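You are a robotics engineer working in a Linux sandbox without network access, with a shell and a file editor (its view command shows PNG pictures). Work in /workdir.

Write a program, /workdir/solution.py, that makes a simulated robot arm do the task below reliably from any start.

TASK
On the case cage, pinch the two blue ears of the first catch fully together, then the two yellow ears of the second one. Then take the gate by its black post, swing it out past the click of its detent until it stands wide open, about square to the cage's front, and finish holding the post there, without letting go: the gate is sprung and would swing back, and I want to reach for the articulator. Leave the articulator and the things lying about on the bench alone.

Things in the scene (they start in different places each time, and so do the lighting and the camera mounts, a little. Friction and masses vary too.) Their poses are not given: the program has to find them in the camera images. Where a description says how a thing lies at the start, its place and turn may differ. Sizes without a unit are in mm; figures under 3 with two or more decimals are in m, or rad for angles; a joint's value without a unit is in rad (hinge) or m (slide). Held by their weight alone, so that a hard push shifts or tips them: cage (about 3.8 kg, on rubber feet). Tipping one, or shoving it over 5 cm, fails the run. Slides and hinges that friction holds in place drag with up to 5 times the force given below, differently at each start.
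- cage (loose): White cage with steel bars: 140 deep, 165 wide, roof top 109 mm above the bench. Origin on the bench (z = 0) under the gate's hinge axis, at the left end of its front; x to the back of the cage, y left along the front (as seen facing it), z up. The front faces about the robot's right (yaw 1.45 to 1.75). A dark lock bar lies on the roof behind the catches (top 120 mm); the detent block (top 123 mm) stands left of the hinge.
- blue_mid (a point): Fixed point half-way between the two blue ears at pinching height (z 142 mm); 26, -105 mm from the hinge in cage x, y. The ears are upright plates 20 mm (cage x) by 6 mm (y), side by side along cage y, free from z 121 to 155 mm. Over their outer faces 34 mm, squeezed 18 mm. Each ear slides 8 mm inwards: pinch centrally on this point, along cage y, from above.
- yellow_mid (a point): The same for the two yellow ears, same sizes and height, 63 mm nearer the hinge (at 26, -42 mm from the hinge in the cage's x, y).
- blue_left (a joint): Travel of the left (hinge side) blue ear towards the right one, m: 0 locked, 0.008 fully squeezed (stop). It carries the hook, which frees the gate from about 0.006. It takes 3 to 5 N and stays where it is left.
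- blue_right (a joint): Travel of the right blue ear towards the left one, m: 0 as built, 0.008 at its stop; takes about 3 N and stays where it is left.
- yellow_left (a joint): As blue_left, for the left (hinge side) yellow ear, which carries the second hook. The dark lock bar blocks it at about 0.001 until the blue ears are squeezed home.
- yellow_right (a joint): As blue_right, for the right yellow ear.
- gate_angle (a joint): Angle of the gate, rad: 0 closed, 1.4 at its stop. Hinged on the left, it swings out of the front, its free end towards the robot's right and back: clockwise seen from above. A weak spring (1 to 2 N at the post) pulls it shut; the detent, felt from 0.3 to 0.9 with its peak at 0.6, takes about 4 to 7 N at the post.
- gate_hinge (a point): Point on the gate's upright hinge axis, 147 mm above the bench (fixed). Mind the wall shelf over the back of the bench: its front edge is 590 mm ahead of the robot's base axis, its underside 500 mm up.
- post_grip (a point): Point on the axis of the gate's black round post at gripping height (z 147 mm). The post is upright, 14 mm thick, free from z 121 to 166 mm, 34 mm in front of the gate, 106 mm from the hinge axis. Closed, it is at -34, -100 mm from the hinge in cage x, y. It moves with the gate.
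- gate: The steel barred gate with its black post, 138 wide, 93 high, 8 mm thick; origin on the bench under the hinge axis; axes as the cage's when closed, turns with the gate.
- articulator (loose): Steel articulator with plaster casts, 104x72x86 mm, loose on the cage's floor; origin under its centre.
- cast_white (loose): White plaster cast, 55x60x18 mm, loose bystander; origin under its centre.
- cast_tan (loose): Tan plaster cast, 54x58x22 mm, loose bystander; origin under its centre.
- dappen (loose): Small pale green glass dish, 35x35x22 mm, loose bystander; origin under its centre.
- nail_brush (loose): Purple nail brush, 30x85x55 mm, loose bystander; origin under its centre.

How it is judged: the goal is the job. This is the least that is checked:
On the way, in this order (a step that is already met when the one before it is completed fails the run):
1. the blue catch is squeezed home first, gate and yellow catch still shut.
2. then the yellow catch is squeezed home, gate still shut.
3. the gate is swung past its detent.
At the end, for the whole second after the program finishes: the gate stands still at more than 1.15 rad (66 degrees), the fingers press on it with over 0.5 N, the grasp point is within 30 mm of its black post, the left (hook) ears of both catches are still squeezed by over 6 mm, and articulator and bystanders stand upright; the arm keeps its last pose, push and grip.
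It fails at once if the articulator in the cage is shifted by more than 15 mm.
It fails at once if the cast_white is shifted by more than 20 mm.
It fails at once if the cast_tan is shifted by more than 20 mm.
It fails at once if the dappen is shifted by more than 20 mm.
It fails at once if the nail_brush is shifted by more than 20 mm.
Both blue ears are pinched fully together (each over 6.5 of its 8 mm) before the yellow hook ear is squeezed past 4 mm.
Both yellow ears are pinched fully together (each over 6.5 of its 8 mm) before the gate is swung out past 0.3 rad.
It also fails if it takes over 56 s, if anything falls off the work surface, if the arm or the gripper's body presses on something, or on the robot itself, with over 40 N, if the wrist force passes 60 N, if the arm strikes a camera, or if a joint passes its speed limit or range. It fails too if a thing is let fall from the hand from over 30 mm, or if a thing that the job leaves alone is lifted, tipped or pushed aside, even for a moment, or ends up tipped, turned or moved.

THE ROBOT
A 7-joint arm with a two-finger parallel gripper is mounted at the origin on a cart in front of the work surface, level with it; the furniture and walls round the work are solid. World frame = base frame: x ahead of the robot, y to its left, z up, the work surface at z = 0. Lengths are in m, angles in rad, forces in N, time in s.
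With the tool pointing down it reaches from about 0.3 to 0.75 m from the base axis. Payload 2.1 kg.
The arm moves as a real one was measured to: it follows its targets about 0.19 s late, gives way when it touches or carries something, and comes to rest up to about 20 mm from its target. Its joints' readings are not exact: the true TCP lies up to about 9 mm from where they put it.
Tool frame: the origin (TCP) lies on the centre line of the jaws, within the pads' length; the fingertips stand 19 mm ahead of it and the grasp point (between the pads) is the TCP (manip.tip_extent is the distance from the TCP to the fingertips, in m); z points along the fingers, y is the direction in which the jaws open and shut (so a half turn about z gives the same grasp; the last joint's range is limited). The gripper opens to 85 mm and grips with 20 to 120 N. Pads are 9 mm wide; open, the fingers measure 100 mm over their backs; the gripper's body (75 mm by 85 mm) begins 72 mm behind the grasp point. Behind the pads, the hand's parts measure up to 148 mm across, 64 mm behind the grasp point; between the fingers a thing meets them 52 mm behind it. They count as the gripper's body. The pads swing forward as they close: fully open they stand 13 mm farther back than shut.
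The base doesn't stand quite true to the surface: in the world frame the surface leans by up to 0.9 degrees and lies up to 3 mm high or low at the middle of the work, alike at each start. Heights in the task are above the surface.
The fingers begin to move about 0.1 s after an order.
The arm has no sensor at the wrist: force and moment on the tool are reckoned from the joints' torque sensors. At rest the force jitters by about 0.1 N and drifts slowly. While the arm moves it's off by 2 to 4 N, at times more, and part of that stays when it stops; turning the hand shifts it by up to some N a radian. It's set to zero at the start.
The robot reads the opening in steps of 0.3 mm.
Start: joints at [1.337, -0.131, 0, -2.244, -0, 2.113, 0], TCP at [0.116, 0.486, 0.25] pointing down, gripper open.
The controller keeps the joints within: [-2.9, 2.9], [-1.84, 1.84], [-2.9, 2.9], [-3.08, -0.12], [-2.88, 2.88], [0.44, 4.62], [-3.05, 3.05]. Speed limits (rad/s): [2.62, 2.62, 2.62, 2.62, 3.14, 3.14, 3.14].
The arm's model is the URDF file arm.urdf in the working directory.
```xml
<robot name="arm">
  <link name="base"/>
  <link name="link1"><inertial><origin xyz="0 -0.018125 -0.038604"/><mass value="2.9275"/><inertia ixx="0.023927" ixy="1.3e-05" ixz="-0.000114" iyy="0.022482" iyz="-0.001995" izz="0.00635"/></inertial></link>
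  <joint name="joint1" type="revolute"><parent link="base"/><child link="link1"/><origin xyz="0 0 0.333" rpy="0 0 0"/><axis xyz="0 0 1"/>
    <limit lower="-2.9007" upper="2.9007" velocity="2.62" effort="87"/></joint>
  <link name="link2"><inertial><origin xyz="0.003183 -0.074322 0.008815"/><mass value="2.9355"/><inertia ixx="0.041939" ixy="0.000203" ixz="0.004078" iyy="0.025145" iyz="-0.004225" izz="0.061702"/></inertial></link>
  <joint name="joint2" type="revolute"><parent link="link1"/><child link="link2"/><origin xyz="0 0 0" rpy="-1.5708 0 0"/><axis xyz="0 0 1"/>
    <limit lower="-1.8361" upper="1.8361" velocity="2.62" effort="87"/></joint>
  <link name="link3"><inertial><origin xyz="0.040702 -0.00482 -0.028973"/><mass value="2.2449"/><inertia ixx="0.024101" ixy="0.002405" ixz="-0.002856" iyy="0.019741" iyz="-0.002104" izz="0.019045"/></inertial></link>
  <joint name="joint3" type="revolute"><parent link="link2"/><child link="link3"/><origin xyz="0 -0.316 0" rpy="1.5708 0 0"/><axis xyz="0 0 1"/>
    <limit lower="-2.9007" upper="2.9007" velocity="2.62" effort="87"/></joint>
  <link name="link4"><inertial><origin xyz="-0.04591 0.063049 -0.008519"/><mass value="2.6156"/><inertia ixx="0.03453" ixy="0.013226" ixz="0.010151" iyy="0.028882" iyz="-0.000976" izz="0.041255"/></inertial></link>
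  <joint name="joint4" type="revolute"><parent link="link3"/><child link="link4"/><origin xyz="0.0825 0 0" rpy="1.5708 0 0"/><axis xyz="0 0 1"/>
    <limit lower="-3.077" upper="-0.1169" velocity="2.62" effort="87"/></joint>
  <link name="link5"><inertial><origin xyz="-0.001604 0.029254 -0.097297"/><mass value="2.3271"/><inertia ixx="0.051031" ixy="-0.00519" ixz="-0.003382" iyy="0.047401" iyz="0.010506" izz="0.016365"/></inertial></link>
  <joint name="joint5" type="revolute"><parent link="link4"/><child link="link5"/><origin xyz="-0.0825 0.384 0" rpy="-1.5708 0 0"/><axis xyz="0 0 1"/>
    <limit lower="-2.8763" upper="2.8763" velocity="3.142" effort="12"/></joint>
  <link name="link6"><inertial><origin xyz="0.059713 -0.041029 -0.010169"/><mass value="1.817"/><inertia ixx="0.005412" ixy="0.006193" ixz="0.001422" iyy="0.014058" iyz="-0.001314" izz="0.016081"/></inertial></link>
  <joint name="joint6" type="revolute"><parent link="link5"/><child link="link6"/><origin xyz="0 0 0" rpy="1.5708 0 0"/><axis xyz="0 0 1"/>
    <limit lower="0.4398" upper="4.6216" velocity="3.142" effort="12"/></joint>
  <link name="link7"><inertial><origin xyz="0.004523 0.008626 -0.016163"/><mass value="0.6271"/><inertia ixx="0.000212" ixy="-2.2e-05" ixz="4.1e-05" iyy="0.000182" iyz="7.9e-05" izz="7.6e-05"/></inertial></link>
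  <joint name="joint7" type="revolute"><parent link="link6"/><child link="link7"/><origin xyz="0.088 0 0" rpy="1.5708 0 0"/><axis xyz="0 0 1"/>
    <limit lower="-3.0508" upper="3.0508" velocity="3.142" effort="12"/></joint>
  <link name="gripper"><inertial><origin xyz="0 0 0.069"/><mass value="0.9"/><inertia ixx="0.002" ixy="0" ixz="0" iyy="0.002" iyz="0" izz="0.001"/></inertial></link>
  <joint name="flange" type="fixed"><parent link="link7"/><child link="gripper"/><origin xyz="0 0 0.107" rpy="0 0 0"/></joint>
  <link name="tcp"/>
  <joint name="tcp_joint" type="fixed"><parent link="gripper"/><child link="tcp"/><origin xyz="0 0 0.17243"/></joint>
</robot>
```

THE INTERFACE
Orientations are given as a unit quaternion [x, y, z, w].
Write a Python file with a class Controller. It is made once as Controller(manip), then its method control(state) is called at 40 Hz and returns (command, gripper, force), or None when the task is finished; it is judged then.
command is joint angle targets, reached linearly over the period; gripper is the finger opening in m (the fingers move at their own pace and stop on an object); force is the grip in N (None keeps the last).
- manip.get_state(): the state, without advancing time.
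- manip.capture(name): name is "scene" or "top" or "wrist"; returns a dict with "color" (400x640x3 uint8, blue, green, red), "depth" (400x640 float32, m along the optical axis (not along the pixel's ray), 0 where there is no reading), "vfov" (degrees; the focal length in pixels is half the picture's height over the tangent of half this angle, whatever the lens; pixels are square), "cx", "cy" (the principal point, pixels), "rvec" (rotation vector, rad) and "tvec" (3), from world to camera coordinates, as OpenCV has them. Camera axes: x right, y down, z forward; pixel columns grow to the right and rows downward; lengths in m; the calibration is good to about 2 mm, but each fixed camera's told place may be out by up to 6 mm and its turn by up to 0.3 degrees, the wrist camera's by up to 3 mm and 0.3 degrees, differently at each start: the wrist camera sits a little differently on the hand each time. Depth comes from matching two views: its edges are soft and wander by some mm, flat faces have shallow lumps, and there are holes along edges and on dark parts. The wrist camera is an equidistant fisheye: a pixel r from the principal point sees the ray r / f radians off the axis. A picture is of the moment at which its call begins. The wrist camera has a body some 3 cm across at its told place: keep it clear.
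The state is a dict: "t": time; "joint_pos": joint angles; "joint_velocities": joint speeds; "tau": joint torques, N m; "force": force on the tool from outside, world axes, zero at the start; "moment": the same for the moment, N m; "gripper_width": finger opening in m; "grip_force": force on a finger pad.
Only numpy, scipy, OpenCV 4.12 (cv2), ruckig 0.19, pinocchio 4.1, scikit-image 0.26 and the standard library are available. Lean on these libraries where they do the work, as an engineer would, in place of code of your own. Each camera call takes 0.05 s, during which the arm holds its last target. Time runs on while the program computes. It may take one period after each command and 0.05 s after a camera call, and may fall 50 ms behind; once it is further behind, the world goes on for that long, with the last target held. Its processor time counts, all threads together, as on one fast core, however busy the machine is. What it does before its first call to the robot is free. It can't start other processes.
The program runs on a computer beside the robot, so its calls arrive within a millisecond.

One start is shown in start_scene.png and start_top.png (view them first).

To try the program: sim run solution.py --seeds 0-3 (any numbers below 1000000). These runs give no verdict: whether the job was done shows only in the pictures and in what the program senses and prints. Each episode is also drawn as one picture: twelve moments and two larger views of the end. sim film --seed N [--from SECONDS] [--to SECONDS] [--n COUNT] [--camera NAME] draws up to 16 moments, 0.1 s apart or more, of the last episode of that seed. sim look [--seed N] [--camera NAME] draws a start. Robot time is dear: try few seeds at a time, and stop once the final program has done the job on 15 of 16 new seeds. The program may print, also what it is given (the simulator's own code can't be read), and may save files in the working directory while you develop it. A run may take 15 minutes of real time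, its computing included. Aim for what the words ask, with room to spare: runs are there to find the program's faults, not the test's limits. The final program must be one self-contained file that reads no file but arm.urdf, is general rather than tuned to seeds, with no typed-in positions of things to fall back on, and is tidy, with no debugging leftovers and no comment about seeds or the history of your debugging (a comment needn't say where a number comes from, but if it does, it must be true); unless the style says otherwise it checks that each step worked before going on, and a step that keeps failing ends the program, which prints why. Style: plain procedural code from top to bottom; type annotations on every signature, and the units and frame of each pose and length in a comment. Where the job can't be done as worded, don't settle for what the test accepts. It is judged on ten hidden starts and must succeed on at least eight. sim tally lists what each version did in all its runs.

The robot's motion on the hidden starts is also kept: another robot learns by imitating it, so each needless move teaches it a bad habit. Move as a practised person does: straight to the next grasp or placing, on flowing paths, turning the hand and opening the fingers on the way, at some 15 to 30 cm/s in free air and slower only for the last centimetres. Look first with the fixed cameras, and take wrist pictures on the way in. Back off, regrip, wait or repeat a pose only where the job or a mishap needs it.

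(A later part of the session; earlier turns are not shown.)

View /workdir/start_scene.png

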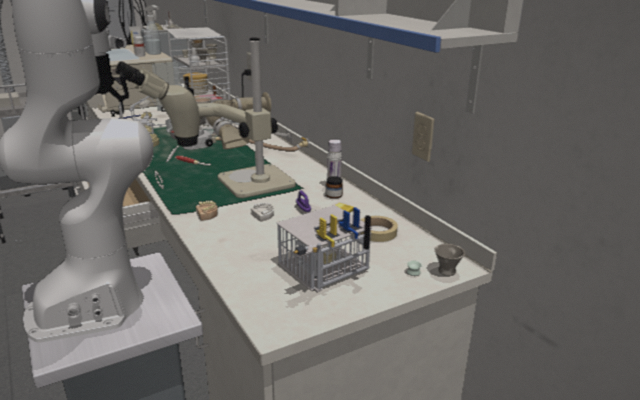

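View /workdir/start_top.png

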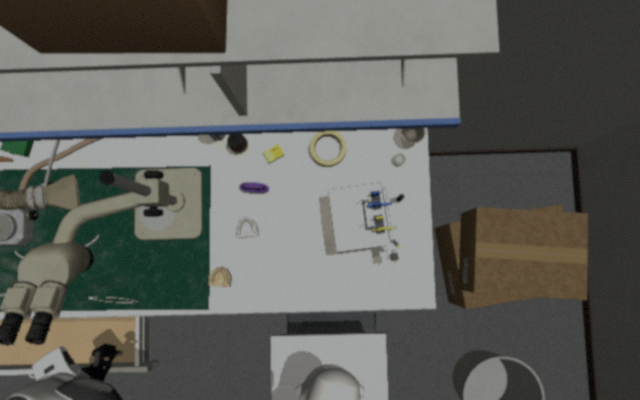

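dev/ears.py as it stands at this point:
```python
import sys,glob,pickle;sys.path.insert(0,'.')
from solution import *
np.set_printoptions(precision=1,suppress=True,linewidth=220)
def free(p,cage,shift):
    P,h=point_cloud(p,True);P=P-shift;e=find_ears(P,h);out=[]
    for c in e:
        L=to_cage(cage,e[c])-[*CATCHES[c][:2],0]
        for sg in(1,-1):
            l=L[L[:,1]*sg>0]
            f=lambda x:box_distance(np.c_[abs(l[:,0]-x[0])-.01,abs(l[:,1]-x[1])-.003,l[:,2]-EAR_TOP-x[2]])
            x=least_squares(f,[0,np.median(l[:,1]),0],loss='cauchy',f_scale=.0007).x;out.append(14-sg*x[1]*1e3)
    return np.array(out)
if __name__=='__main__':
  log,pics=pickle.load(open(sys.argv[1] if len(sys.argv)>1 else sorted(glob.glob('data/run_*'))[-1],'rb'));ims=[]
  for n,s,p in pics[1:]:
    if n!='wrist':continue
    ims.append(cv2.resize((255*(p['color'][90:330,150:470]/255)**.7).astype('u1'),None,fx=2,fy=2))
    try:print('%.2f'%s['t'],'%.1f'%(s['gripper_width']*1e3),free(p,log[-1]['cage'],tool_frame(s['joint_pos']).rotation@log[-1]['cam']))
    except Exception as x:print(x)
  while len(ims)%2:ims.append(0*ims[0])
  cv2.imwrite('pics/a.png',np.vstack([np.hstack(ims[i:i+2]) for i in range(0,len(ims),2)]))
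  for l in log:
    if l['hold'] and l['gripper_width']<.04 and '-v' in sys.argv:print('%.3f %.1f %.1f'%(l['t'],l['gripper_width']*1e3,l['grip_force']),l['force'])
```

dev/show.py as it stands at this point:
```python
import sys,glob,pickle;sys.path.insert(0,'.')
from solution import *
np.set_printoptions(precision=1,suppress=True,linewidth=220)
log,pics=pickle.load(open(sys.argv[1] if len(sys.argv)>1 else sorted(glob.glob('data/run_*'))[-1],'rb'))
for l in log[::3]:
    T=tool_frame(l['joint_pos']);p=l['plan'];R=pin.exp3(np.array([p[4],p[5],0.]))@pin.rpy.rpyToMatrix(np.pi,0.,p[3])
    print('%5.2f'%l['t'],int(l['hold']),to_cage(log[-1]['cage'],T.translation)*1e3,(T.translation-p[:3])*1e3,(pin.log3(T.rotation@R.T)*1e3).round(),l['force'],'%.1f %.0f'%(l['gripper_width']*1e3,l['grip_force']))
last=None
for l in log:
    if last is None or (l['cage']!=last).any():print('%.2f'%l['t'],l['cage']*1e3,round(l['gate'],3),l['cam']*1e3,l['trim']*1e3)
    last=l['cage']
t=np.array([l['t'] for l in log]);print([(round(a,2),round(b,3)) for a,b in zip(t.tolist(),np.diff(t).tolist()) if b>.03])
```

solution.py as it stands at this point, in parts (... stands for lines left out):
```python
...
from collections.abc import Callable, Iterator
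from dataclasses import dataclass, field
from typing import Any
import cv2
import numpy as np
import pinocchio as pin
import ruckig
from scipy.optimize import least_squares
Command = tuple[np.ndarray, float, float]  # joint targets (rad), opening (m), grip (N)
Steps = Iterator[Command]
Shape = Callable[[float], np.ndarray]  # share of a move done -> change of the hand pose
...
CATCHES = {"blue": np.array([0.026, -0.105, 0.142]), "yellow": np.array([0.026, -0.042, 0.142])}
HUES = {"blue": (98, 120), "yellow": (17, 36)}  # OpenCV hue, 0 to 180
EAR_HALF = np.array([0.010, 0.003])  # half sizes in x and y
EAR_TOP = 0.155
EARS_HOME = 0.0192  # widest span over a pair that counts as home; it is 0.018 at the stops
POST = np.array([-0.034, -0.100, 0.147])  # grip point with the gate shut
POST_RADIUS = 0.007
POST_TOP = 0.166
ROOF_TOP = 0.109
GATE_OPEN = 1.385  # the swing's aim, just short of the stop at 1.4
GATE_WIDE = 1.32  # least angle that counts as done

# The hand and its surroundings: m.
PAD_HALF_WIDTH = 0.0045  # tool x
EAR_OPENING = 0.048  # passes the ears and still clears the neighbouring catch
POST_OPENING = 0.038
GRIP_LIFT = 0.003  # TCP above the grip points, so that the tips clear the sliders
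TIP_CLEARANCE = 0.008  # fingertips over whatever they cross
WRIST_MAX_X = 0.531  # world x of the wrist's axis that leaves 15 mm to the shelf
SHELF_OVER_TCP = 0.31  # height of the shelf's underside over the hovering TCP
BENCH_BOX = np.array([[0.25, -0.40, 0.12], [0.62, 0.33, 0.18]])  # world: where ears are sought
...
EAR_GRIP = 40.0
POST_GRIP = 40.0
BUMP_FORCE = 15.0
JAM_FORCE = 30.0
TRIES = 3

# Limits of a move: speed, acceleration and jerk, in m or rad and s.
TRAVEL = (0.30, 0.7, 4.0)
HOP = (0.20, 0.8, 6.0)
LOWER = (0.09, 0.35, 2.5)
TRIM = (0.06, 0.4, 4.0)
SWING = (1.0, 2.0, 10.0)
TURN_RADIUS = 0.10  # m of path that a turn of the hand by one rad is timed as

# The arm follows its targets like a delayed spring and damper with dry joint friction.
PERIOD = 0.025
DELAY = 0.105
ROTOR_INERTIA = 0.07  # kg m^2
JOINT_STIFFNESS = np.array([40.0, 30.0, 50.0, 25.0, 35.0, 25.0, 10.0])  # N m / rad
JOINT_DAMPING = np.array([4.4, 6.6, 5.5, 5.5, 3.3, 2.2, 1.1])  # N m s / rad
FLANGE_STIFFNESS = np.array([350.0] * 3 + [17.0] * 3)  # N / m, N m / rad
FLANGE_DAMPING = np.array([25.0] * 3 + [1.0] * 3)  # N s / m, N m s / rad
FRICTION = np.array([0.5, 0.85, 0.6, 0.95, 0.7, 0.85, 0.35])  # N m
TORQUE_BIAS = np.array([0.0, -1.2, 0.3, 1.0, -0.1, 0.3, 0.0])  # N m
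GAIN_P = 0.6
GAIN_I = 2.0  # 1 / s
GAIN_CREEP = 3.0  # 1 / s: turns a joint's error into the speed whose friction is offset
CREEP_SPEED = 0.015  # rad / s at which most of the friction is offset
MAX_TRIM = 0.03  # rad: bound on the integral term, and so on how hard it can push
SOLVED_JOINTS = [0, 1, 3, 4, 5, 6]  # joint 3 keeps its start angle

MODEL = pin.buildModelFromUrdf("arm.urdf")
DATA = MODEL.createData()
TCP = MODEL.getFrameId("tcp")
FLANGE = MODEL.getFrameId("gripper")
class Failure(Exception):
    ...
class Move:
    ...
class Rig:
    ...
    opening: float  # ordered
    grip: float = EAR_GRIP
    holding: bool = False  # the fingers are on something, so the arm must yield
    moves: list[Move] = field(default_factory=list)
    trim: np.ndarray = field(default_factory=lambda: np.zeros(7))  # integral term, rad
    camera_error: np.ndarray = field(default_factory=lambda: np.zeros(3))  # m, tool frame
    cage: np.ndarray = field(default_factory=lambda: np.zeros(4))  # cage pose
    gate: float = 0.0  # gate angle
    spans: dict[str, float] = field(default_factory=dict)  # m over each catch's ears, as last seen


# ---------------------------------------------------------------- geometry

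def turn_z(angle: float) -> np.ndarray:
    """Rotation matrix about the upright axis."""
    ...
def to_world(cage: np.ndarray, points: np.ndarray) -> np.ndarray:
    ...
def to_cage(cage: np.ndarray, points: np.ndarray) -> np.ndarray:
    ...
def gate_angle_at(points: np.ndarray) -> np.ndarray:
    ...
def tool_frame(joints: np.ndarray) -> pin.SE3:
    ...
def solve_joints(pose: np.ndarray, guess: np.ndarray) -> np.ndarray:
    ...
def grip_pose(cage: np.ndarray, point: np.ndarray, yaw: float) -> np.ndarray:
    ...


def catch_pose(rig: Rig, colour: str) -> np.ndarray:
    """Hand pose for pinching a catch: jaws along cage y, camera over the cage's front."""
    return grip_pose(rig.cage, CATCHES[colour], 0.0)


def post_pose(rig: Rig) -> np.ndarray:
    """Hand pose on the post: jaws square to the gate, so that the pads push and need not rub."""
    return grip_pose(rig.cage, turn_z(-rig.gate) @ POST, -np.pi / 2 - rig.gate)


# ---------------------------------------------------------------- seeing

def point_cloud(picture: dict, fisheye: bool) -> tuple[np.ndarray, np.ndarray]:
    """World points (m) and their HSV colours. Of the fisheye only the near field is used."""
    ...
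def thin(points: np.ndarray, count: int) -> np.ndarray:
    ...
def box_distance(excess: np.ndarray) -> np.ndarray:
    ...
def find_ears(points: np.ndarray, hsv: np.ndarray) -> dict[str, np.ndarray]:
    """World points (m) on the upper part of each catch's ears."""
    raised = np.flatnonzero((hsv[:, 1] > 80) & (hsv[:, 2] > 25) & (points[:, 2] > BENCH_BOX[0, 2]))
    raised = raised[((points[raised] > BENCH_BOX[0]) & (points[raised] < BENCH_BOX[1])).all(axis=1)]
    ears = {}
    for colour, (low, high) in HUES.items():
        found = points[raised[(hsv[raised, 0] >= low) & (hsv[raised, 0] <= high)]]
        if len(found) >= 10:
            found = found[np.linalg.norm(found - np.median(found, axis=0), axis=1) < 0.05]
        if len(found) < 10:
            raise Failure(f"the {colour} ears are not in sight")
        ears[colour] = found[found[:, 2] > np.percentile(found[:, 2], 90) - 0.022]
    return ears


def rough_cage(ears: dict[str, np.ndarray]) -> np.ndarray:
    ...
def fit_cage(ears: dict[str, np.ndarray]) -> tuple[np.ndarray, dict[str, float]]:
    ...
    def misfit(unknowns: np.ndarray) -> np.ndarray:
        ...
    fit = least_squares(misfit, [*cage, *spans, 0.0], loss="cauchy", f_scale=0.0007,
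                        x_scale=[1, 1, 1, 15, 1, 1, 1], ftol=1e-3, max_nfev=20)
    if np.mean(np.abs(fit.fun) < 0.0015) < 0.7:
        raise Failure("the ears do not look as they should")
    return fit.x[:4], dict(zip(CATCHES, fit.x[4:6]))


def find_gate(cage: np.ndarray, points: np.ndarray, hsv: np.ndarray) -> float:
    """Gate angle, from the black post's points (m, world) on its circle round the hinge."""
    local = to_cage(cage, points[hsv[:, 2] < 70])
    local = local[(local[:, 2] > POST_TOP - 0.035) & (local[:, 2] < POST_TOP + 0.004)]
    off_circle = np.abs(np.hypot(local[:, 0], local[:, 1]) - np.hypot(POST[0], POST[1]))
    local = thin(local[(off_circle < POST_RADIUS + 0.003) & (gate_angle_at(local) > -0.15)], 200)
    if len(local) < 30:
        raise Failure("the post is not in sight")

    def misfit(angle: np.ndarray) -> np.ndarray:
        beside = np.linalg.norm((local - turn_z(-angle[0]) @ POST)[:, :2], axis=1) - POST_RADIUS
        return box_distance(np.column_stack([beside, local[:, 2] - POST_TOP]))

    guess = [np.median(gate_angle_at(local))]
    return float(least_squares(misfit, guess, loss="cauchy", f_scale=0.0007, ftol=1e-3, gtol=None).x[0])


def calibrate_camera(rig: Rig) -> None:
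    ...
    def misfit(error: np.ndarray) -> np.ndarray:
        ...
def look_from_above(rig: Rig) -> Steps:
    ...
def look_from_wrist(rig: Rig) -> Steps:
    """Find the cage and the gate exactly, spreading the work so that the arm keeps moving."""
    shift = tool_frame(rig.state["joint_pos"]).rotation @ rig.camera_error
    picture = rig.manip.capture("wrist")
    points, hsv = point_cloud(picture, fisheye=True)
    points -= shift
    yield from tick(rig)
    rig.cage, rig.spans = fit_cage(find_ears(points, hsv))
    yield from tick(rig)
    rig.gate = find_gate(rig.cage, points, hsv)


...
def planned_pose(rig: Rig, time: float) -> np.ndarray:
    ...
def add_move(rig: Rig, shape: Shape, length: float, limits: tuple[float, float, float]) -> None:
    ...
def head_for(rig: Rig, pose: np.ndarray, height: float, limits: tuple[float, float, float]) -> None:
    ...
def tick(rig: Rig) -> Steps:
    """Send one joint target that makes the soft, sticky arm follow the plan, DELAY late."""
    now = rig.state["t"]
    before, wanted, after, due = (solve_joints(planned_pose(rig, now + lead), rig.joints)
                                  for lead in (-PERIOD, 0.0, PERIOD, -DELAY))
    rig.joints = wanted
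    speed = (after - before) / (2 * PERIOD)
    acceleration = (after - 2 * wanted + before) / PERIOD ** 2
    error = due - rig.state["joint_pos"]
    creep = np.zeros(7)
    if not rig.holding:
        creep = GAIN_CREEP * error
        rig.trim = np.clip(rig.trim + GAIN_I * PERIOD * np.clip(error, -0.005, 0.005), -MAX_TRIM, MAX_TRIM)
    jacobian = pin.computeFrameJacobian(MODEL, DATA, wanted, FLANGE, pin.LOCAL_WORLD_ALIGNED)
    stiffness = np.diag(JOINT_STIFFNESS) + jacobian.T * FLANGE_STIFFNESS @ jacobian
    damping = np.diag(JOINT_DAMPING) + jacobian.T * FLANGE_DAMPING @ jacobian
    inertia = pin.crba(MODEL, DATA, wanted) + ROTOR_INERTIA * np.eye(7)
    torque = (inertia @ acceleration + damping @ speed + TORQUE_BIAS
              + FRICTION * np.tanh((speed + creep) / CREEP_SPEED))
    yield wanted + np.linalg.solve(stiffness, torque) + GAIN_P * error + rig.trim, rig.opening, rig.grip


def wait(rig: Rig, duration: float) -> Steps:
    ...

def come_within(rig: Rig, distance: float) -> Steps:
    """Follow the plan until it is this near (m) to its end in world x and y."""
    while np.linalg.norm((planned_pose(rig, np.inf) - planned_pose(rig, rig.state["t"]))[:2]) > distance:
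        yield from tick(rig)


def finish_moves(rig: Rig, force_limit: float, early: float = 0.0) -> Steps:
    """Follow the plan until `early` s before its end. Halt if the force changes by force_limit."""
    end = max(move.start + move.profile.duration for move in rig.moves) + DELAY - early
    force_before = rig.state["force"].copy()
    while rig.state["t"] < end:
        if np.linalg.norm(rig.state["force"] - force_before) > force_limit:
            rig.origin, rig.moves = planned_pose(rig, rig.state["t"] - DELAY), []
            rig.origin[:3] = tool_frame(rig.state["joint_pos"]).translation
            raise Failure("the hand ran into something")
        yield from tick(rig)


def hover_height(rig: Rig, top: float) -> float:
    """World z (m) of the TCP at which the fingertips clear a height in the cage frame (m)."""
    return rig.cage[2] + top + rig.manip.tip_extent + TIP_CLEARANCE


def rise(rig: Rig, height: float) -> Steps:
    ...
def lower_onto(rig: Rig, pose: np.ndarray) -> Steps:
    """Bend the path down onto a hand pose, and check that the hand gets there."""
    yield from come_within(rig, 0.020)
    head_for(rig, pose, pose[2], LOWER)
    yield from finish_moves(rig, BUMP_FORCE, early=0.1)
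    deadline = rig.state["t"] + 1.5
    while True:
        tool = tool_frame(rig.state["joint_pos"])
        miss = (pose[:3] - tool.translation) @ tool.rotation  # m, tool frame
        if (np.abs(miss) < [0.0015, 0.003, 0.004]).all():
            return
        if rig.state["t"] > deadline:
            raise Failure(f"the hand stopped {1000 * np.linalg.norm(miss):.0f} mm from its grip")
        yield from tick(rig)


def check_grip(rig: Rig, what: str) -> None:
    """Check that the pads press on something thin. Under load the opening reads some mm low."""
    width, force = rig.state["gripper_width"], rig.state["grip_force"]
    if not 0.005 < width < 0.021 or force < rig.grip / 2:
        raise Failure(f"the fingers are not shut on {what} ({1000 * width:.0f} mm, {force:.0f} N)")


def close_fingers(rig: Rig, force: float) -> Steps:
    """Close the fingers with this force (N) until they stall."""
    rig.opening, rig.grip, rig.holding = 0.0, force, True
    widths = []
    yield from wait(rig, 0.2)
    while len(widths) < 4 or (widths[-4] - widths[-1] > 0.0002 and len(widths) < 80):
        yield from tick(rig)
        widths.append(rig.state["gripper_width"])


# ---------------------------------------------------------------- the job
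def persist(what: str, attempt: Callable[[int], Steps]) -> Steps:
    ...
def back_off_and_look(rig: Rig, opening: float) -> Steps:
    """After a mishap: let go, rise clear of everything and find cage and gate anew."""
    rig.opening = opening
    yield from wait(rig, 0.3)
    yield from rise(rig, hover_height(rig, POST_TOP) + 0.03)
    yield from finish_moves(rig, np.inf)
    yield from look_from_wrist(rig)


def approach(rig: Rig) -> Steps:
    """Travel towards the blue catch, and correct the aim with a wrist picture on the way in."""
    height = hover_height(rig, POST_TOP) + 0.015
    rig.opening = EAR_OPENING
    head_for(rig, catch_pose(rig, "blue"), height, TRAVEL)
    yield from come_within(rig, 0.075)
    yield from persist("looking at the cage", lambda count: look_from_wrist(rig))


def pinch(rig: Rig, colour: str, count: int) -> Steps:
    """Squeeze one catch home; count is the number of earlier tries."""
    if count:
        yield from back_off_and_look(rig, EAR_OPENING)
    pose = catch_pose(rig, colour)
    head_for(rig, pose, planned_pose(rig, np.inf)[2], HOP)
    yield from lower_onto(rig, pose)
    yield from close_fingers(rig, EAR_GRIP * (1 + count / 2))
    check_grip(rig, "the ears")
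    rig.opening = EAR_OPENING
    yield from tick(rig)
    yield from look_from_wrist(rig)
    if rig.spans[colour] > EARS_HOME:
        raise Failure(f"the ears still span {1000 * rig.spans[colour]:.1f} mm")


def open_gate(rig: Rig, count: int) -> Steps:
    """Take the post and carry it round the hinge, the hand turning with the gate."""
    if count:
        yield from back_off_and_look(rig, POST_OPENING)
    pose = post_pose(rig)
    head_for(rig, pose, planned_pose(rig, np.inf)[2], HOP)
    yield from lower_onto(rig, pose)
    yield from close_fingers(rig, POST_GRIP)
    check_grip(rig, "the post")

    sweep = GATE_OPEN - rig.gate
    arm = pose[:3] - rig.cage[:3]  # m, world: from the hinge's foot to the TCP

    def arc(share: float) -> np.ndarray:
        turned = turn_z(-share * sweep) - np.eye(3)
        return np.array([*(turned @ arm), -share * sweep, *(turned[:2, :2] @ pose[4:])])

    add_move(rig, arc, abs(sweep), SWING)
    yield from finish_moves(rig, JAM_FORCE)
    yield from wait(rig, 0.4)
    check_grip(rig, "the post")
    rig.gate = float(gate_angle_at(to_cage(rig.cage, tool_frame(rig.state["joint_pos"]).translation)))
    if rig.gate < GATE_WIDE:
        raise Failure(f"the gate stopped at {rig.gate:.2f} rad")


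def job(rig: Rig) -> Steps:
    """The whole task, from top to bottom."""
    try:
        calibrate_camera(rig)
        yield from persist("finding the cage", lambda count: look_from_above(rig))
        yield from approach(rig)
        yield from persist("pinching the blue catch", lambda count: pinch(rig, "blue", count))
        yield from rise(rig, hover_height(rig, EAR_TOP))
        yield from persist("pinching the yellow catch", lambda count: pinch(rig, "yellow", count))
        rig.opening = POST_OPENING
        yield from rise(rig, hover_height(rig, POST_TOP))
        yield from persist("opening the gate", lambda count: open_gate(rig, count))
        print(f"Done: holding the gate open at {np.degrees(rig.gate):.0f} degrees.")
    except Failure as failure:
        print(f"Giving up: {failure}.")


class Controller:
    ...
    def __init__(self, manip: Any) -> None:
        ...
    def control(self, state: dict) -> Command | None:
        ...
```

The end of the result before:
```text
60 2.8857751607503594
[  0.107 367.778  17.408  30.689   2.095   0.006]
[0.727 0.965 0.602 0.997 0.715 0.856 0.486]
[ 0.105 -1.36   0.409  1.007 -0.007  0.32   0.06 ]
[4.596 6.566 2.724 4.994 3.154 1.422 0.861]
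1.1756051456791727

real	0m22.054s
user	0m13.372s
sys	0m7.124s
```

```bash
cd /workdir; python3 - <<'E'
import re
s=open('solution.py').read()
def rep(a,b):
    global s
    assert s.count(a)==1,a
    s=s.replace(a,b)
rep("DELAY = 0.105\nROTOR_INERTIA = 0.07  # kg m^2","DELAY = 0.107")
rep("[4.4, 6.6, 5.5, 5.5, 3.3, 2.2, 1.1]","[4.6, 6.6, 2.7, 5.0, 3.2, 1.4, 0.9]")
rep("[350.0] * 3 + [17.0]","[368.0] * 3 + [17.4]")
rep("[25.0] * 3 + [1.0]","[30.7] * 3 + [2.1]")
rep("[0.5, 0.85, 0.6, 0.95, 0.7, 0.85, 0.35]","[0.7, 0.95, 0.6, 0.98, 0.7, 0.85, 0.47]")
rep("[0.0, -1.2, 0.3, 1.0, -0.1, 0.3, 0.0]","[0.1, -1.36, 0.4, 1.0, 0.0, 0.32, 0.06]")
rep("""    inertia = pin.crba(MODEL, DATA, wanted) + ROTOR_INERTIA * np.eye(7)
    torque = (inertia @""","""    torque = (pin.crba(MODEL, DATA, wanted) @""")
rep("GAIN_CREEP = 3.0","GAIN_CREEP = 4.0")
rep("TRIM = (0.06, 0.4, 4.0)\n","")
rep("ROOF_TOP = 0.109\n","")
rep("GATE_OPEN = 1.385","GATE_OPEN = 1.39")
rep("    gate: float = 0.0  # gate angle\n","    cloud: np.ndarray = field(default_factory=lambda: np.zeros((0, 3)))  # m, world: last wrist view\n")
rep('''def post_pose(rig: Rig) -> np.ndarray:
    """Hand pose on the post: jaws square to the gate, so that the pads push and need not rub."""
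    return grip_pose(rig.cage, turn_z(-rig.gate) @ POST, -np.pi / 2 - rig.gate)
''','''def post_pose(rig: Rig, gate: float) -> np.ndarray:
    """Hand pose on the post at a gate angle: jaws square to the gate, so that a pad pushes it."""
    return grip_pose(rig.cage, turn_z(-gate) @ POST, -np.pi / 2 - gate)


def held_gate_angle(rig: Rig) -> float:
    """Gate angle, from where the hand that holds the post is."""
    return float(gate_angle_at(to_cage(rig.cage, tool_frame(rig.state["joint_pos"]).translation)))
''')
rep('''    raised = np.flatnonzero((hsv[:, 1] > 80) & (hsv[:, 2] > 25) & (points[:, 2] > BENCH_BOX[0, 2]))
    raised = raised[((points[raised] > BENCH_BOX[0]) & (points[raised] < BENCH_BOX[1])).all(axis=1)]
''','''    chroma = hsv[:, 1] / 255 * hsv[:, 2]
    vivid = np.flatnonzero((hsv[:, 1] > 80) & (chroma > 18))
    vivid = vivid[((points[vivid] > BENCH_BOX[0]) & (points[vivid] < BENCH_BOX[1])).all(axis=1)]
''')
rep("points[raised[(hsv[raised, 0] >= low) & (hsv[raised, 0] <= high)]]","points[vivid[(hsv[vivid, 0] >= low) & (hsv[vivid, 0] <= high)]]")
rep('''points: np.ndarray, hsv: np.ndarray) -> float:
    """Gate angle, from the black post's points (m, world) on its circle round the hinge."""
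    local = to_cage(cage, points[hsv[:, 2] < 70])
    local = local[(local[:, 2] > POST_TOP - 0.035) & (local[:, 2] < POST_TOP + 0.004)]
''','''points: np.ndarray) -> float:
    """Gate angle, from those points (m, world) that lie on the post's circle round the hinge."""
    height = points[:, 2] - cage[2]
    local = to_cage(cage, points[(height > POST_TOP - 0.035) & (height < POST_TOP + 0.004)])
''')
rep("Find the cage and the gate exactly, spreading","Find the cage and its ears exactly, spreading")
rep('''    picture = rig.manip.capture("wrist")
    points, hsv = point_cloud(picture, fisheye=True)
    points -= shift
''','''    points, hsv = point_cloud(rig.manip.capture("wrist"), fisheye=True)
    rig.cloud = points - shift
''')
rep('''fit_cage(find_ears(points, hsv))
    yield from tick(rig)
    rig.gate = find_gate(rig.cage, points, hsv)
''','''fit_cage(find_ears(rig.cloud, hsv))
    yield from tick(rig)
''')
a=s.index("def finish_moves");b=s.index("def hover_height")
s=s[:a]+'''def gripping(rig: Rig) -> bool:
    """Whether the pads press on something thin. Under load the opening reads some mm low."""
    return 0.005 < rig.state["gripper_width"] < 0.021 and rig.state["grip_force"] > rig.grip / 4


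def finish_moves(rig: Rig, force_limit: float, early: float = 0.0) -> Steps:
    """Follow the plan until `early` s before its end.

    Halts if the force on the hand changes by force_limit (N) or a held thing is lost.
    """
    end = max(move.start + move.profile.duration for move in rig.moves) + DELAY - early
    force_before = rig.state["force"].copy()
    while rig.state["t"] < end:
        bumped = np.linalg.norm(rig.state["force"] - force_before) > force_limit
        if bumped or (rig.holding and not gripping(rig)):
            rig.origin, rig.moves = planned_pose(rig, rig.state["t"] - DELAY), []
            rig.origin[:3] = tool_frame(rig.state["joint_pos"]).translation
            raise Failure("the hand met too much resistance" if bumped else "the fingers lost their hold")
        yield from tick(rig)


'''+s[b:]
a=s.index("def check_grip");b=s.index("def close_fingers")
s=s[:a]+s[b:]
rep('''    """Close the fingers with this force (N) until they stall."""''','''    """Close the fingers with this force (N) until they stall, and check that they grip."""''')
rep('''        widths.append(rig.state["gripper_width"])
''','''        widths.append(rig.state["gripper_width"])
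    if not gripping(rig):
        raise Failure(f"the fingers stopped at {1000 * widths[-1]:.0f} mm")
''')
rep('''    check_grip(rig, "the ears")
''','')
rep('''    yield from come_within(rig, 0.020)
''','''    head_for(rig, pose, planned_pose(rig, np.inf)[2], HOP)
    yield from come_within(rig, 0.020)
''')
rep('"""Bend the path down onto a hand pose,','"""Cross over to a hand pose, bend the path down onto it,')
rep("early=0.1)","early=0.2)")
rep("[0.0015, 0.003, 0.004]","[0.002, 0.003, 0.004]")
rep('''    pose = catch_pose(rig, colour)
    head_for(rig, pose, planned_pose(rig, np.inf)[2], HOP)
    yield from lower_onto(rig, pose)
''','''    yield from lower_onto(rig, catch_pose(rig, colour))
''')
rep("find cage and gate anew","look at the cage anew")
a=s.index("def open_gate");b=s.index("def job")
s=s[:a]+'''def take_post(rig: Rig, count: int) -> Steps:
    """Grip the gate's post wherever it stands; count is the number of earlier tries."""
    if count:
        yield from back_off_and_look(rig, POST_OPENING)
    yield from lower_onto(rig, post_pose(rig, find_gate(rig.cage, rig.cloud)))
    yield from close_fingers(rig, POST_GRIP)


def open_gate(rig: Rig, count: int) -> Steps:
    """Carry the post round the hinge, the hand turning with the gate, and stay there."""
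    if not gripping(rig):
        yield from take_post(rig, count)
    pose = planned_pose(rig, np.inf)
    sweep = GATE_OPEN - float(gate_angle_at(to_cage(rig.cage, pose[:3])))
    arm = pose[:3] - rig.cage[:3]  # m, world: from the hinge's foot to the TCP
    if count:
        sweep = max(sweep, GATE_OPEN - held_gate_angle(rig))

    def arc(share: float) -> np.ndarray:
        turned = turn_z(-share * sweep) - np.eye(3)
        return np.array([*(turned @ arm), -share * sweep, *(turned[:2, :2] @ pose[4:])])

    add_move(rig, arc, abs(sweep), SWING)
    yield from finish_moves(rig, JAM_FORCE, early=-SETTLE_TIME)
    if held_gate_angle(rig) < GATE_WIDE:
        raise Failure(f"the gate stopped at {held_gate_angle(rig):.2f} rad")


'''+s[b:]
rep("early=-SETTLE_TIME","overrun=0.3")
rep("early=0.2)","overrun=-0.2)")
rep("early: float = 0.0","overrun: float = 0.0")
rep("until `early` s before its end.","until `overrun` s after its end (before it, if negative).")
rep("DELAY - early","DELAY + overrun")
rep("np.degrees(rig.gate)","np.degrees(held_gate_angle(rig))")
rep("come_within(rig, 0.075)","come_within(rig, 0.07)")
open('solution.py','w').write(s)
E
sed -i 's/gate=r.gate/gate=0,spans=dict(r.spans)/' dev/tail.py
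cat > dev/summ.py <<'E'
import sys;sys.path.insert(0,'dev')
from ears import *
for f in sorted(glob.glob('data/run_*'))[-int(sys.argv[1]):]:
    log,pics=pickle.load(open(f,'rb'));cage=log[-1]['cage'];t=np.array([l['t'] for l in log])
    P=np.array([tool_frame(l['joint_pos']).translation for l in log]);E=(P-[l['plan'][:3] for l in log])*1e3;H=np.array([l['hold'] for l in log]);on=np.flatnonzero(H[1:]&~H[:-1])+8
    wx=max((lambda T:(T.translation+T.rotation[:,2]*-(.5-T.translation[2]))[0])(tool_frame(l['joint_pos'])) for l in log)+.044
    cs=[l['cage'] for i,l in enumerate(log) if i and (l['cage']!=log[i-1]['cage']).any()]
    n,s,p=pics[-2];T=tool_frame(s['joint_pos']);sh=T.rotation@log[-1]['cam'];Pc,h=point_cloud(p,True);Pc=Pc-sh
    try:
        c2,sp=fit_cage(find_ears(Pc,h));tr=free(p,c2,sh);mv=(to_world(c2,CATCHES['yellow'])-to_world(cs[0],CATCHES['yellow']))*1e3
        L=(Pc-T.translation)@T.rotation;L=L[(abs(L[:,1])<.005)&(abs(L[:,0])<.014)&(abs(L[:,2])<.012)];px=np.median(L[:,0]+np.sqrt(.007**2-L[:,1]**2))*1e3
    except Failure as x:tr=mv=x;px=np.nan
    print(f[-10:-4],'T%.1f'%t[-1],'cage',cage*1e3,'maxerr %.1f'%np.linalg.norm(E[t>3.2],axis=1).max(),'at grips',*[E[i] for i in on],'shelf gap %.0f'%((.59-wx)*1e3))
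    print('    spans',np.array(list(log[-1]['spans'].values()))*1e3,'end travel',tr,'cage moved',mv,'post x in pad %.1f'%px,'w %.1f F %.0f'%(log[-1]['gripper_width']*1e3,log[-1]['grip_force']),'ang %.3f'%gate_angle_at(to_cage(cage,P[-1])),'endmove %.2f'%(1e3*np.linalg.norm(P[-1]-P[-5])),'gaps',[round(x,3) for x in np.diff(t).tolist() if x>.03])
E
cat solution.py dev/tail.py > dev/logged.py; sim run dev/logged.py --seeds 15-17; python3 dev/summ.py 3; python3 dev/show.py | sed -n '30,200p'
```

```text
seed 15: ran (13.15 s, 0.25 s of it while the program computed)
  peaks (forces smoothed over 0.04 s; joint_speed as a share of its limit): {'wrist_N': 11.02, 'joint_speed': 0.61}
  printed:
    Done: holding the gate open at 79 degrees.
    data/run_1799219641039.pkl
seed 16: ran (13.36 s, 0.26 s of it while the program computed)
  peaks (forces smoothed over 0.04 s; joint_speed as a share of its limit): {'wrist_N': 8.07, 'joint_speed': 0.6}
  printed:
    Done: holding the gate open at 79 degrees.
    data/run_1799219638899.pkl
seed 17: ran (13.27 s, 0.27 s of it while the program computed)
  peaks (forces smoothed over 0.04 s; joint_speed as a share of its limit): {'wrist_N': 13.24, 'joint_speed': 0.59}
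  printed:
    Done: holding the gate open at 79 degrees.
    data/run_1799219637607.pkl
seed 15 drawn, picture: /workdir/pics/film_26_15.png
seed 16 drawn, picture: /workdir/pics/film_26_16.png
seed 17 drawn, picture: /workdir/pics/film_26_17.png
3 run
637607 T11.8 cage [ 377.3 -193.1    5.8 1172.1] maxerr 4.1 at grips [-0.2 -0.4 -0.4] [ 0.2 -0.3  0.1] [0.6 0.4 0.4] shelf gap 60
    spans [18.1 18.1] end travel [8.1 7.9 7.9 7.8] cage moved [-0.3 -0.8 -1.5] post x in pad 0.4 w 11.9 F 42 ang 1.376 endmove 0.01 gaps [0.342, 0.075, 0.125, 0.075]
638899 T11.9 cage [ 368.1 -227.9    6.1 1197.3] maxerr 3.9 at grips [-0.1 -0.1 -0.6] [ 0.4 -0.1  0.1] [0.5 0.2 0.4] shelf gap 69
    spans [17.7 18.1] end travel [7.7 8.  7.9 7.8] cage moved [-1.6 -1.2 -2.3] post x in pad 0.2 w 11.9 F 42 ang 1.376 endmove 0.01 gaps [0.333, 0.075, 0.125, 0.075]
641039 T11.7 cage [ 365.3 -202.8    6.7 1371.8] maxerr 9.2 at grips [-0.2  0.1 -1. ] [ 0.4  0.  -0.1] [0.5 0.3 0.4] shelf gap 69
    spans [17.9 18.1] end travel [7.8 8.1 8.  7.8] cage moved [-1.6 -0.3 -3.1] post x in pad -0.4 w 11.9 F 42 ang 1.379 endmove 0.01 gaps [0.317, 0.133, 0.075, 0.075]
 2.47 0 [227.6  56.7 214.8] [0.3 0.5 0.2] [-0.  0.  1.] [-1.2  0.2  1.9] 48.0 0
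 2.54 0 [210.1  42.5 213.6] [0.3 0.5 0.2] [0. 0. 1.] [-1.5 -0.5  1. ] 48.0 0
 2.62 0 [192.7  28.3 212.3] [0.3 0.5 0.1] [0. 0. 1.] [-2.   0.3 -0.9] 48.0 0
 2.69 0 [175.3  14.2 211. ] [0.4 0.5 0. ] [0. 0. 1.] [-0.9  0.5  0.3] 48.0 0
 2.77 0 [157.9  -0.  209.7] [ 0.4  0.5 -0.1] [0. 1. 1.] [-1.2 -0.2  1. ] 48.0 0
 2.84 0 [140.4 -14.3 208.3] [ 0.5  0.5 -0.2] [0. 1. 1.] [-0.5 -0.2  2. ] 48.0 0
 2.92 0 [122.9 -28.5 207. ] [ 0.6  0.4 -0.4] [0. 1. 1.] [-0.7  0.2  0.7] 48.0 0
 3.10 0 [ 81.6 -61.9 203.5] [ 0.   1.2 -0.9] [ 1.  3. -0.] [ 0.2 -1.2  1. ] 48.0 0
 3.17 0 [ 70.5 -71.2 200.9] [-2.   5.4 -2.4] [ 2.  6. -3.] [-0.1 -0.8  0.5] 48.0 0
 3.25 0 [ 61.2 -79.6 199.6] [-2.7  8.3 -2.9] [2. 6. 0.] [-0.6  2.  -0.5] 48.0 0
 3.33 0 [ 49.3 -89.  200.4] [-1.3  5.2 -1.6] [1. 2. 3.] [-0.9  1.2 -0.3] 48.0 0
 3.40 0 [ 36.5 -97.5 201.3] [-0.2 -0.2 -0.2] [-0. -1.  1.] [-0.4  0.3  0.8] 48.0 0
 3.48 0 [  26.6 -103.2  200.9] [-0.3 -4.1 -0.1] [-0. -0. -1.] [-1.1 -0.5  2.4] 48.0 0
 3.55 0 [  22.2 -105.8  198. ] [-0.8 -5.  -1.3] [ 1.  3. -3.] [-1.3 -1.6  3.2] 48.0 0
 3.62 0 [  23.1 -105.7  192.7] [-1.3 -3.2 -3.1] [ 3.  7. -2.] [-1.8 -0.2  2.6] 48.0 0
 3.70 0 [  25.6 -105.5  186.3] [-1.  -0.7 -4. ] [4. 9. 0.] [-3.1  0.4  1.9] 48.0 0
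 3.77 0 [  27.4 -105.6  180. ] [-0.4  1.  -3.7] [3. 8. 2.] [-2.1  1.2  1.7] 48.0 0
 3.85 0 [  27.7 -105.8  174.3] [-0.3  1.3 -2.7] [2. 6. 3.] [-2.2  0.8  1.9] 48.0 0
 3.92 0 [  27.4 -105.7  168.8] [-0.4  1.  -1.4] [2. 4. 2.] [-1.6  1.   2.1] 48.0 0
 4.00 0 [  26.9 -105.6  162.9] [-0.5  0.6 -0.6] [1. 3. 1.] [-2.2  0.8  1.7] 48.0 0
 4.08 0 [  26.6 -105.6  156.8] [-0.6  0.3 -0.1] [1. 3. 1.] [-2.5  0.8  1.3] 48.0 0
 4.15 0 [  26.6 -105.8  151.3] [-0.5  0.2 -0.1] [1. 2. 1.] [-1.8  0.7  0.7] 48.0 0
 4.22 1 [  26.6 -105.9  147.3] [-0.3  0.1 -0.4] [1. 1. 1.] [-2.1  0.7  0.2] 48.0 0
 4.30 1 [  26.5 -106.1  145.1] [-0.1  0.1 -0.8] [1. 2. 1.] [-2.6  0.4  0.7] 48.0 0
 4.38 1 [  26.6 -106.   144.5] [-0.2  0.1 -1. ] [1. 2. 1.] [-2.7  0.6  0.7] 38.3 0
 4.45 1 [  26.5 -105.3  145.2] [-0.9  0.2 -0.3] [2. 4. 0.] [-9.6  1.6  4.7] 27.4 9
 4.53 1 [  26.4 -104.9  145.8] [-1.4  0.1  0.3] [ 2.  4. -0.] [  7.   -0.1 -11.9] 16.1 19
 4.60 1 [  26.4 -105.8  145.9] [-0.4  0.   0.4] [1. 1. 0.] [-4.4  0.9  2.4] 13.7 41
 4.72 1 [  26.4 -105.8  145.9] [-0.5  0.   0.4] [1. 1. 0.] [-4.6  1.   2.2] 13.7 41
 4.80 0 [  26.5 -105.6  145.6] [-0.7  0.1  0.1] [1. 2. 0.] [-2.9  0.8  0.1] 23.1 0
 4.88 0 [  26.5 -105.6  145.6] [-0.7  0.1  0.1] [1. 2. 0.] [-2.7  0.9  0.1] 34.4 0
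 4.95 0 [  26.4 -105.7  145.7] [-0.6  0.1 -0.1] [1. 2. 0.] [-3.2  0.8 -0.4] 45.6 0
 5.03 0 [  26.3 -106.6  148.1] [ 0.3 -0.3 -0.3] [-0. -1.  0.] [-3.1  0.7 -1.1] 48.0 0
 5.10 0 [  26.1 -107.5  154.2] [ 1.2 -0.7 -0.8] [-1. -2.  0.] [-2.4  0.1  0.4] 48.0 0
 5.17 0 [  26.  -107.8  162.4] [ 1.4 -0.8 -1.5] [-0. -1.  0.] [-0.6 -0.6  1.3] 48.0 0
 5.25 0 [  26.2 -106.8  170.6] [ 0.8 -0.5 -2.2] [1. 1. 0.] [-0.3 -0.9  1. ] 48.0 0
 5.33 0 [  26.7 -103.   176.3] [-0.4  0.3 -2.6] [2. 4. 0.] [ 0.3 -0.2  1.2] 48.0 0
 5.40 0 [ 26.6 -95.6 179. ] [-0.8  0.4 -1.9] [ 2.  5. -1.] [ 0.4 -1.   0.8] 48.0 0
 5.47 0 [ 26.2 -84.7 180.5] [-0.9 -0.  -0.7] [ 2.  4. -3.] [-0.3  0.   1.8] 48.0 0
 5.55 0 [ 25.7 -72.2 181.7] [-0.3 -0.6  0.5] [ 1.  3. -3.] [-1.   0.4  1.8] 48.0 0
 5.62 0 [ 25.4 -59.9 182.4] [ 0.2 -1.   1.2] [ 0.  1. -2.] [-1.2  0.6  1.6] 48.0 0
 5.70 0 [ 25.6 -50.1 182.3] [ 0.2 -0.8  1.1] [-0. -1. -2.] [-1.5  0.8  2. ] 48.0 0
 5.78 0 [ 26.2 -43.8 181. ] [-0.4 -0.   0.5] [-0. -1. -2.] [-2.1  0.6  1.8] 48.0 0
 5.85 0 [ 26.8 -41.2 177.9] [-1.2  0.7 -0.4] [ 0.  0. -1.] [-2.6 -0.3  1.7] 48.0 0
 5.92 0 [ 27.  -40.4 173.1] [-1.8  1.  -0.9] [ 1.  1. -1.] [-1.9 -1.3  2. ] 48.0 0
 6.00 0 [ 26.9 -40.7 167.3] [-1.6  0.9 -0.8] [ 1.  2. -1.] [-2.   0.   1.8] 48.0 0
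 6.08 0 [ 26.7 -41.5 161.2] [-0.8  0.6 -0.2] [ 0.  1. -1.] [-2.1  0.1  1.9] 48.0 0
 6.15 0 [ 26.5 -42.3 155.2] [-0.   0.2  0.3] [ 0.  0. -1.] [-1.8  0.6  2.2] 48.0 0
 6.22 0 [ 26.4 -42.9 150. ] [0.5 0.  0.5] [-0. -0. -1.] [-1.6  1.3  2. ] 48.0 0
 6.30 1 [ 26.4 -43.1 146.4] [ 0.6 -0.1  0.3] [-0. -1. -1.] [-1.6  1.1  2.4] 48.0 0
 6.38 1 [ 26.4 -42.9 144.4] [ 0.5  0.  -0.1] [-0. -0. -1.] [-1.2  0.9  1.9] 48.0 0
 6.45 1 [ 26.4 -42.8 144.1] [ 0.4  0.  -0.1] [ 0.  0. -1.] [-1.1  1.2  2.4] 38.3 0
 6.53 1 [ 26.4 -43.1 144.6] [ 0.7 -0.1  0.4] [-0. -1. -1.] [0.8 1.7 2.6] 27.4 10
 6.60 1 [ 26.4 -43.3 145.2] [ 0.8 -0.1  1. ] [-0. -0. -1.] [-12.4   3.3  18.1] 16.1 18
 6.67 1 [ 26.4 -42.6 145.4] [0.2 0.1 1.2] [ 1.  1. -2.] [0.2 1.3 0.9] 13.4 42
 6.80 1 [ 26.4 -42.6 145.4] [0.2 0.1 1.2] [ 1.  1. -2.] [0.3 1.2 1.1] 13.4 42
 6.88 0 [ 26.5 -42.3 145.1] [-0.1  0.2  0.9] [ 1.  2. -2.] [-1.   1.3  1.6] 23.1 0
 6.95 0 [ 26.5 -42.3 145.1] [-0.1  0.2  0.9] [ 1.  2. -2.] [-1.1  1.2  1.9] 34.4 0
 7.03 0 [ 26.4 -42.4 145.3] [0.  0.1 0.8] [ 1.  1. -2.] [-1.   1.1  1.4] 38.0 0
 7.10 0 [ 26.3 -43.2 147.6] [ 0.8 -0.2  0.5] [-1. -2. -2.] [-0.6  1.1  0.1] 38.0 0
 7.17 0 [ 26.1 -43.9 154. ] [ 1.4 -0.5  0. ] [-2. -5. -2.] [-0.4 -0.1  0.6] 38.0 0
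 7.25 0 [ 26.1 -44.  163.5] [ 1.5 -0.5 -0.7] [-2. -4. -2.] [-0.3 -0.6  1.1] 38.0 0
 7.33 0 [ 26.2 -43.5 174.1] [ 1.  -0.3 -1.3] [-1. -2. -2.] [-1.5 -0.2  1. ] 38.0 0
 7.40 0 [ 26.3 -43.  183.5] [ 0.5 -0.  -1.6] [ 0.  0. -0.] [-1.9 -0.1  2.1] 38.0 0
 7.47 0 [ 25.3 -43.6 189.7] [ 0.2  0.1 -1.3] [0. 1. 2.] [-2.3  0.8  2.5] 38.0 0
 7.55 0 [ 22.3 -46.2 192.5] [ 0.1 -0.3 -0.3] [-0. -0.  2.] [-1.8  1.6  2.9] 38.0 0
 7.62 0 [ 17.5 -50.5 193.9] [ 0.2 -0.8  0.9] [-1. -3.  1.] [-1.2  1.5  2.3] 38.0 0
 7.70 0 [ 12.  -55.8 194.6] [ 0.3 -0.8  1.6] [-2. -5.  0.] [-1.7  0.9  2.1] 38.0 0
 7.78 0 [  6.7 -61.2 194.7] [ 0.2 -0.4  1.7] [-2. -5. -1.] [-1.2  0.2  1.1] 38.0 0
 7.85 0 [  1.5 -66.7 194.2] [0.3 0.2 1.2] [-2. -4. -1.] [ 0.2 -0.8  2.3] 38.0 0
 7.92 0 [ -4.  -72.4 193.5] [0.6 0.4 0.5] [-1. -3. -1.] [-0.3 -0.1  2. ] 38.0 0
 8.00 0 [ -9.9 -78.2 192.9] [ 0.8  0.2 -0.1] [-1. -2. -0.] [-1.3  0.2  0.7] 38.0 0
 8.07 0 [-16.1 -84.  192.5] [ 1.  -0.2 -0.5] [-1. -2. -0.] [-0.9 -0.7  1.1] 38.0 0
 8.15 0 [-22.2 -89.6 192.4] [ 1.  -0.6 -0.6] [-1. -2. -0.] [-0.4 -1.4  1.9] 38.0 0
 8.22 0 [-27.5 -94.5 192.3] [ 0.9 -0.6 -0.5] [-1. -2.  0.] [ 0.2 -1.7  2.8] 38.0 0
 8.30 0 [-31.1 -98.1 191.3] [ 0.8 -0.3 -0.5] [-1. -1.  0.] [ 0.  -1.5  3.4] 38.0 0
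 8.38 0 [-32.8 -99.7 188.4] [ 0.5  0.3 -0.5] [0. 0. 0.] [ 0.4 -2.4  3.1] 38.0 0
 8.45 0 [ -33.  -100.1  183.4] [ 0.2  0.8 -0.6] [1. 1. 1.] [ 0.1 -2.3  2.4] 38.0 0
 8.53 0 [ -33.1 -100.1  177.2] [ 0.2  0.8 -0.5] [1. 1. 1.] [ 0.2 -2.4  2.4] 38.0 0
 8.60 0 [ -33.2 -100.3  170.7] [ 0.4  0.6 -0.3] [0. 0. 1.] [ 0.3 -1.5  2.5] 38.0 0
 8.68 0 [ -33.3 -100.4  164.2] [ 0.4  0.5 -0.1] [ 0. -0.  1.] [-0.2 -1.6  2. ] 38.0 0
 8.75 0 [ -33.4 -100.4  158.3] [0.5 0.5 0.2] [-0. -1.  1.] [-0.4 -1.7  1.4] 38.0 0
 8.82 0 [ -33.4 -100.5  154. ] [0.5 0.4 0.4] [-0. -1.  1.] [-0.2 -1.5  1.8] 38.0 0
 8.90 1 [ -33.5 -100.5  151.4] [0.6 0.3 0.4] [-0. -1.  1.] [-0.2 -1.2  1.8] 38.0 0
 8.97 1 [ -33.5 -100.5  150.4] [0.6 0.3 0.4] [-0. -1.  1.] [-0.3 -1.4  1.7] 35.6 0
 9.05 1 [ -33.5 -100.5  150.4] [0.5 0.3 0.4] [-0. -1.  1.] [-0.2 -1.4  2.1] 24.6 0
 9.12 1 [ -33.6 -100.5  150.4] [0.5 0.2 0.4] [-0. -1.  1.] [ 1.4 -5.8  4.6] 13.4 7
 9.20 1 [ -34.4 -100.5  150.6] [ 0.3 -0.6  0.6] [-1. -1. -0.] [ 0.5 -0.7  1.5] 11.9 42
 9.28 1 [ -34.4 -100.5  150.6] [ 0.3 -0.6  0.6] [-1. -1. -0.] [ 0.8 -0.8  1.9] 11.9 42
 9.35 1 [ -34.4 -100.5  150.6] [ 0.3 -0.6  0.6] [-1. -1. -0.] [ 0.6 -0.8  1.6] 11.9 42
 9.43 1 [ -34.4 -100.5  150.6] [ 0.4 -0.5  0.6] [-1. -1.  0.] [ 0.4 -0.6  1.7] 11.9 42
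 9.50 1 [ -34.5 -100.4  150.6] [ 0.5 -0.2  0.6] [-1. -1.  2.] [ 1.  -0.1  1.8] 11.9 42
 9.57 1 [ -35.4 -100.2  150.6] [0.8 0.1 0.6] [-1. -1.  3.] [0.9 0.  1.4] 11.9 42
 9.65 1 [-37.6 -99.4 150.6] [0.9 0.2 0.6] [-1. -1.  3.] [-0.1  0.7  1.5] 11.9 42
 9.72 1 [-41.2 -98.  150.5] [ 0.9 -0.   0.5] [-1. -1.  3.] [-1.5  0.8  3.4] 11.9 43
 9.80 1 [-45.7 -95.9 150.5] [ 0.7 -0.1  0.5] [-1. -0.  2.] [ 0.  -0.2  2.1] 11.9 43
 9.88 1 [-51.1 -93.1 150.5] [ 0.6 -0.2  0.5] [-0.  0.  2.] [ 0.7 -0.7  0.5] 11.9 42
 9.95 1 [-57.3 -89.6 150.4] [ 0.7 -0.3  0.4] [-0.  0.  2.] [ 0.6 -0.5  2.3] 11.9 42
10.03 1 [-63.6 -85.3 150.4] [ 0.8 -0.3  0.4] [-0.  0.  2.] [ 0.6 -0.2  2.9] 11.9 42
10.10 1 [-69.7 -80.4 150.4] [ 0.9 -0.3  0.4] [-1. -0.  3.] [ 0.5 -0.2  3.5] 11.9 42
10.18 1 [-75.5 -75.3 150.3] [ 1.3 -0.3  0.3] [-1. -2.  3.] [1.9 1.7 2.3] 11.9 42
10.25 1 [-79.9 -70.7 150.2] [2.6 0.3 0.2] [-3. -3.  6.] [3.  0.5 3.1] 11.9 42
10.32 1 [-84.4 -65.2 150.3] [3.5 0.5 0.3] [-3. -4.  8.] [ 1.3 -1.8  2. ] 11.9 42
10.40 1 [-89.7 -58.  150.2] [ 2.7 -0.2  0.2] [-2. -3.  7.] [-0.  -0.9  1.6] 11.9 42
10.47 1 [-94.8 -49.3 150.2] [ 0.7 -1.1  0.2] [-1. -0.  3.] [-0.  -0.6  2.2] 11.9 42
10.55 1 [-98.6 -41.2 150.3] [-0.3 -1.4  0.3] [-0. -0.  0.] [ 0.2 -1.1  0.9] 11.9 42
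10.62 1 [-101.2  -34.4  150.3] [ 0.4 -1.2  0.3] [-2. -2.  0.] [ 1.  -3.4  0.2] 11.9 42
10.70 1 [-103.3  -27.7  150.3] [ 1.2 -1.2  0.3] [-3. -3.  2.] [ 1.1 -4.5  0. ] 11.9 42
10.78 1 [-105.1  -20.1  150.3] [ 1.4 -1.4  0.3] [-3. -3.  4.] [-0.3 -2.9  0.5] 11.9 42
10.85 1 [-106.4  -12.3  150.3] [ 1.2 -1.6  0.3] [-2. -2.  4.] [-0.9 -3.1  0.4] 11.9 42
10.93 1 [-107.    -5.1  150.3] [ 1.1 -1.7  0.3] [-2. -2.  3.] [-1.4 -3.4  0.8] 11.9 42
11.00 1 [-107.2    1.1  150.4] [ 0.9 -1.8  0.4] [-2. -3.  3.] [-2.1 -3.9  1.2] 11.9 42
11.07 1 [-107.     6.2  150.4] [ 0.7 -1.8  0.4] [-3. -3.  3.] [-1.9 -4.2  0.8] 11.9 42
11.15 1 [-106.7   10.2  150.4] [ 0.5 -1.8  0.4] [-2. -2.  2.] [-1.6 -5.3  0.6] 11.9 42
11.22 1 [-106.5   12.9  150.4] [ 0.3 -1.8  0.4] [-2. -2.  2.] [-1.5 -5.7  0.6] 11.9 42
11.30 1 [-106.3   14.2  150.5] [ 0.3 -1.8  0.5] [-2. -2.  2.] [-2.1 -6.6  0.9] 11.9 42
11.38 1 [-106.2   14.5  150.5] [ 0.6 -1.9  0.5] [-2. -2.  3.] [-1.8 -7.2  1. ] 11.9 42
11.45 1 [-106.2   14.5  150.5] [ 0.6 -1.9  0.5] [-2. -2.  3.] [-2.1 -7.   0.9] 11.9 42
11.53 1 [-106.2   14.5  150.5] [ 0.6 -1.9  0.5] [-2. -2.  3.] [-1.9 -7.1  0.8] 11.9 42
11.60 1 [-106.2   14.5  150.5] [ 0.6 -1.9  0.5] [-2. -2.  3.] [-1.9 -7.   0.9] 11.9 42
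11.68 1 [-106.2   14.5  150.5] [ 0.6 -1.9  0.5] [-2. -2.  3.] [-2.1 -7.1  1. ] 11.9 42
0.00 [ 361.2 -194.6    0.  1389.6] 0 [-1.   3.3  0. ] [ 0.  -0.1  0.  -0.1 -0.   0.1  0. ]
3.10 [ 366.7 -203.8    7.2 1383.4] 0 [-1.   3.3  0. ] [-1.4  5.6 -0.   0.9 -0.  -2.3 -0.2]
4.72 [ 365.7 -202.4    5.9 1368.9] 0 [-1.   3.3  0. ] [-1.5  2.5 -0.9  0.2 -0.1  0.3  0.7]
6.80 [ 365.3 -202.8    6.7 1371.8] 0 [-1.   3.3  0. ] [ 1.8  1.2 -3.3  0.2 -0.6  1.9 -1.1]
[(0.0, 0.317), (2.97, 0.133), (4.65, 0.075), (6.72, 0.075)]
```

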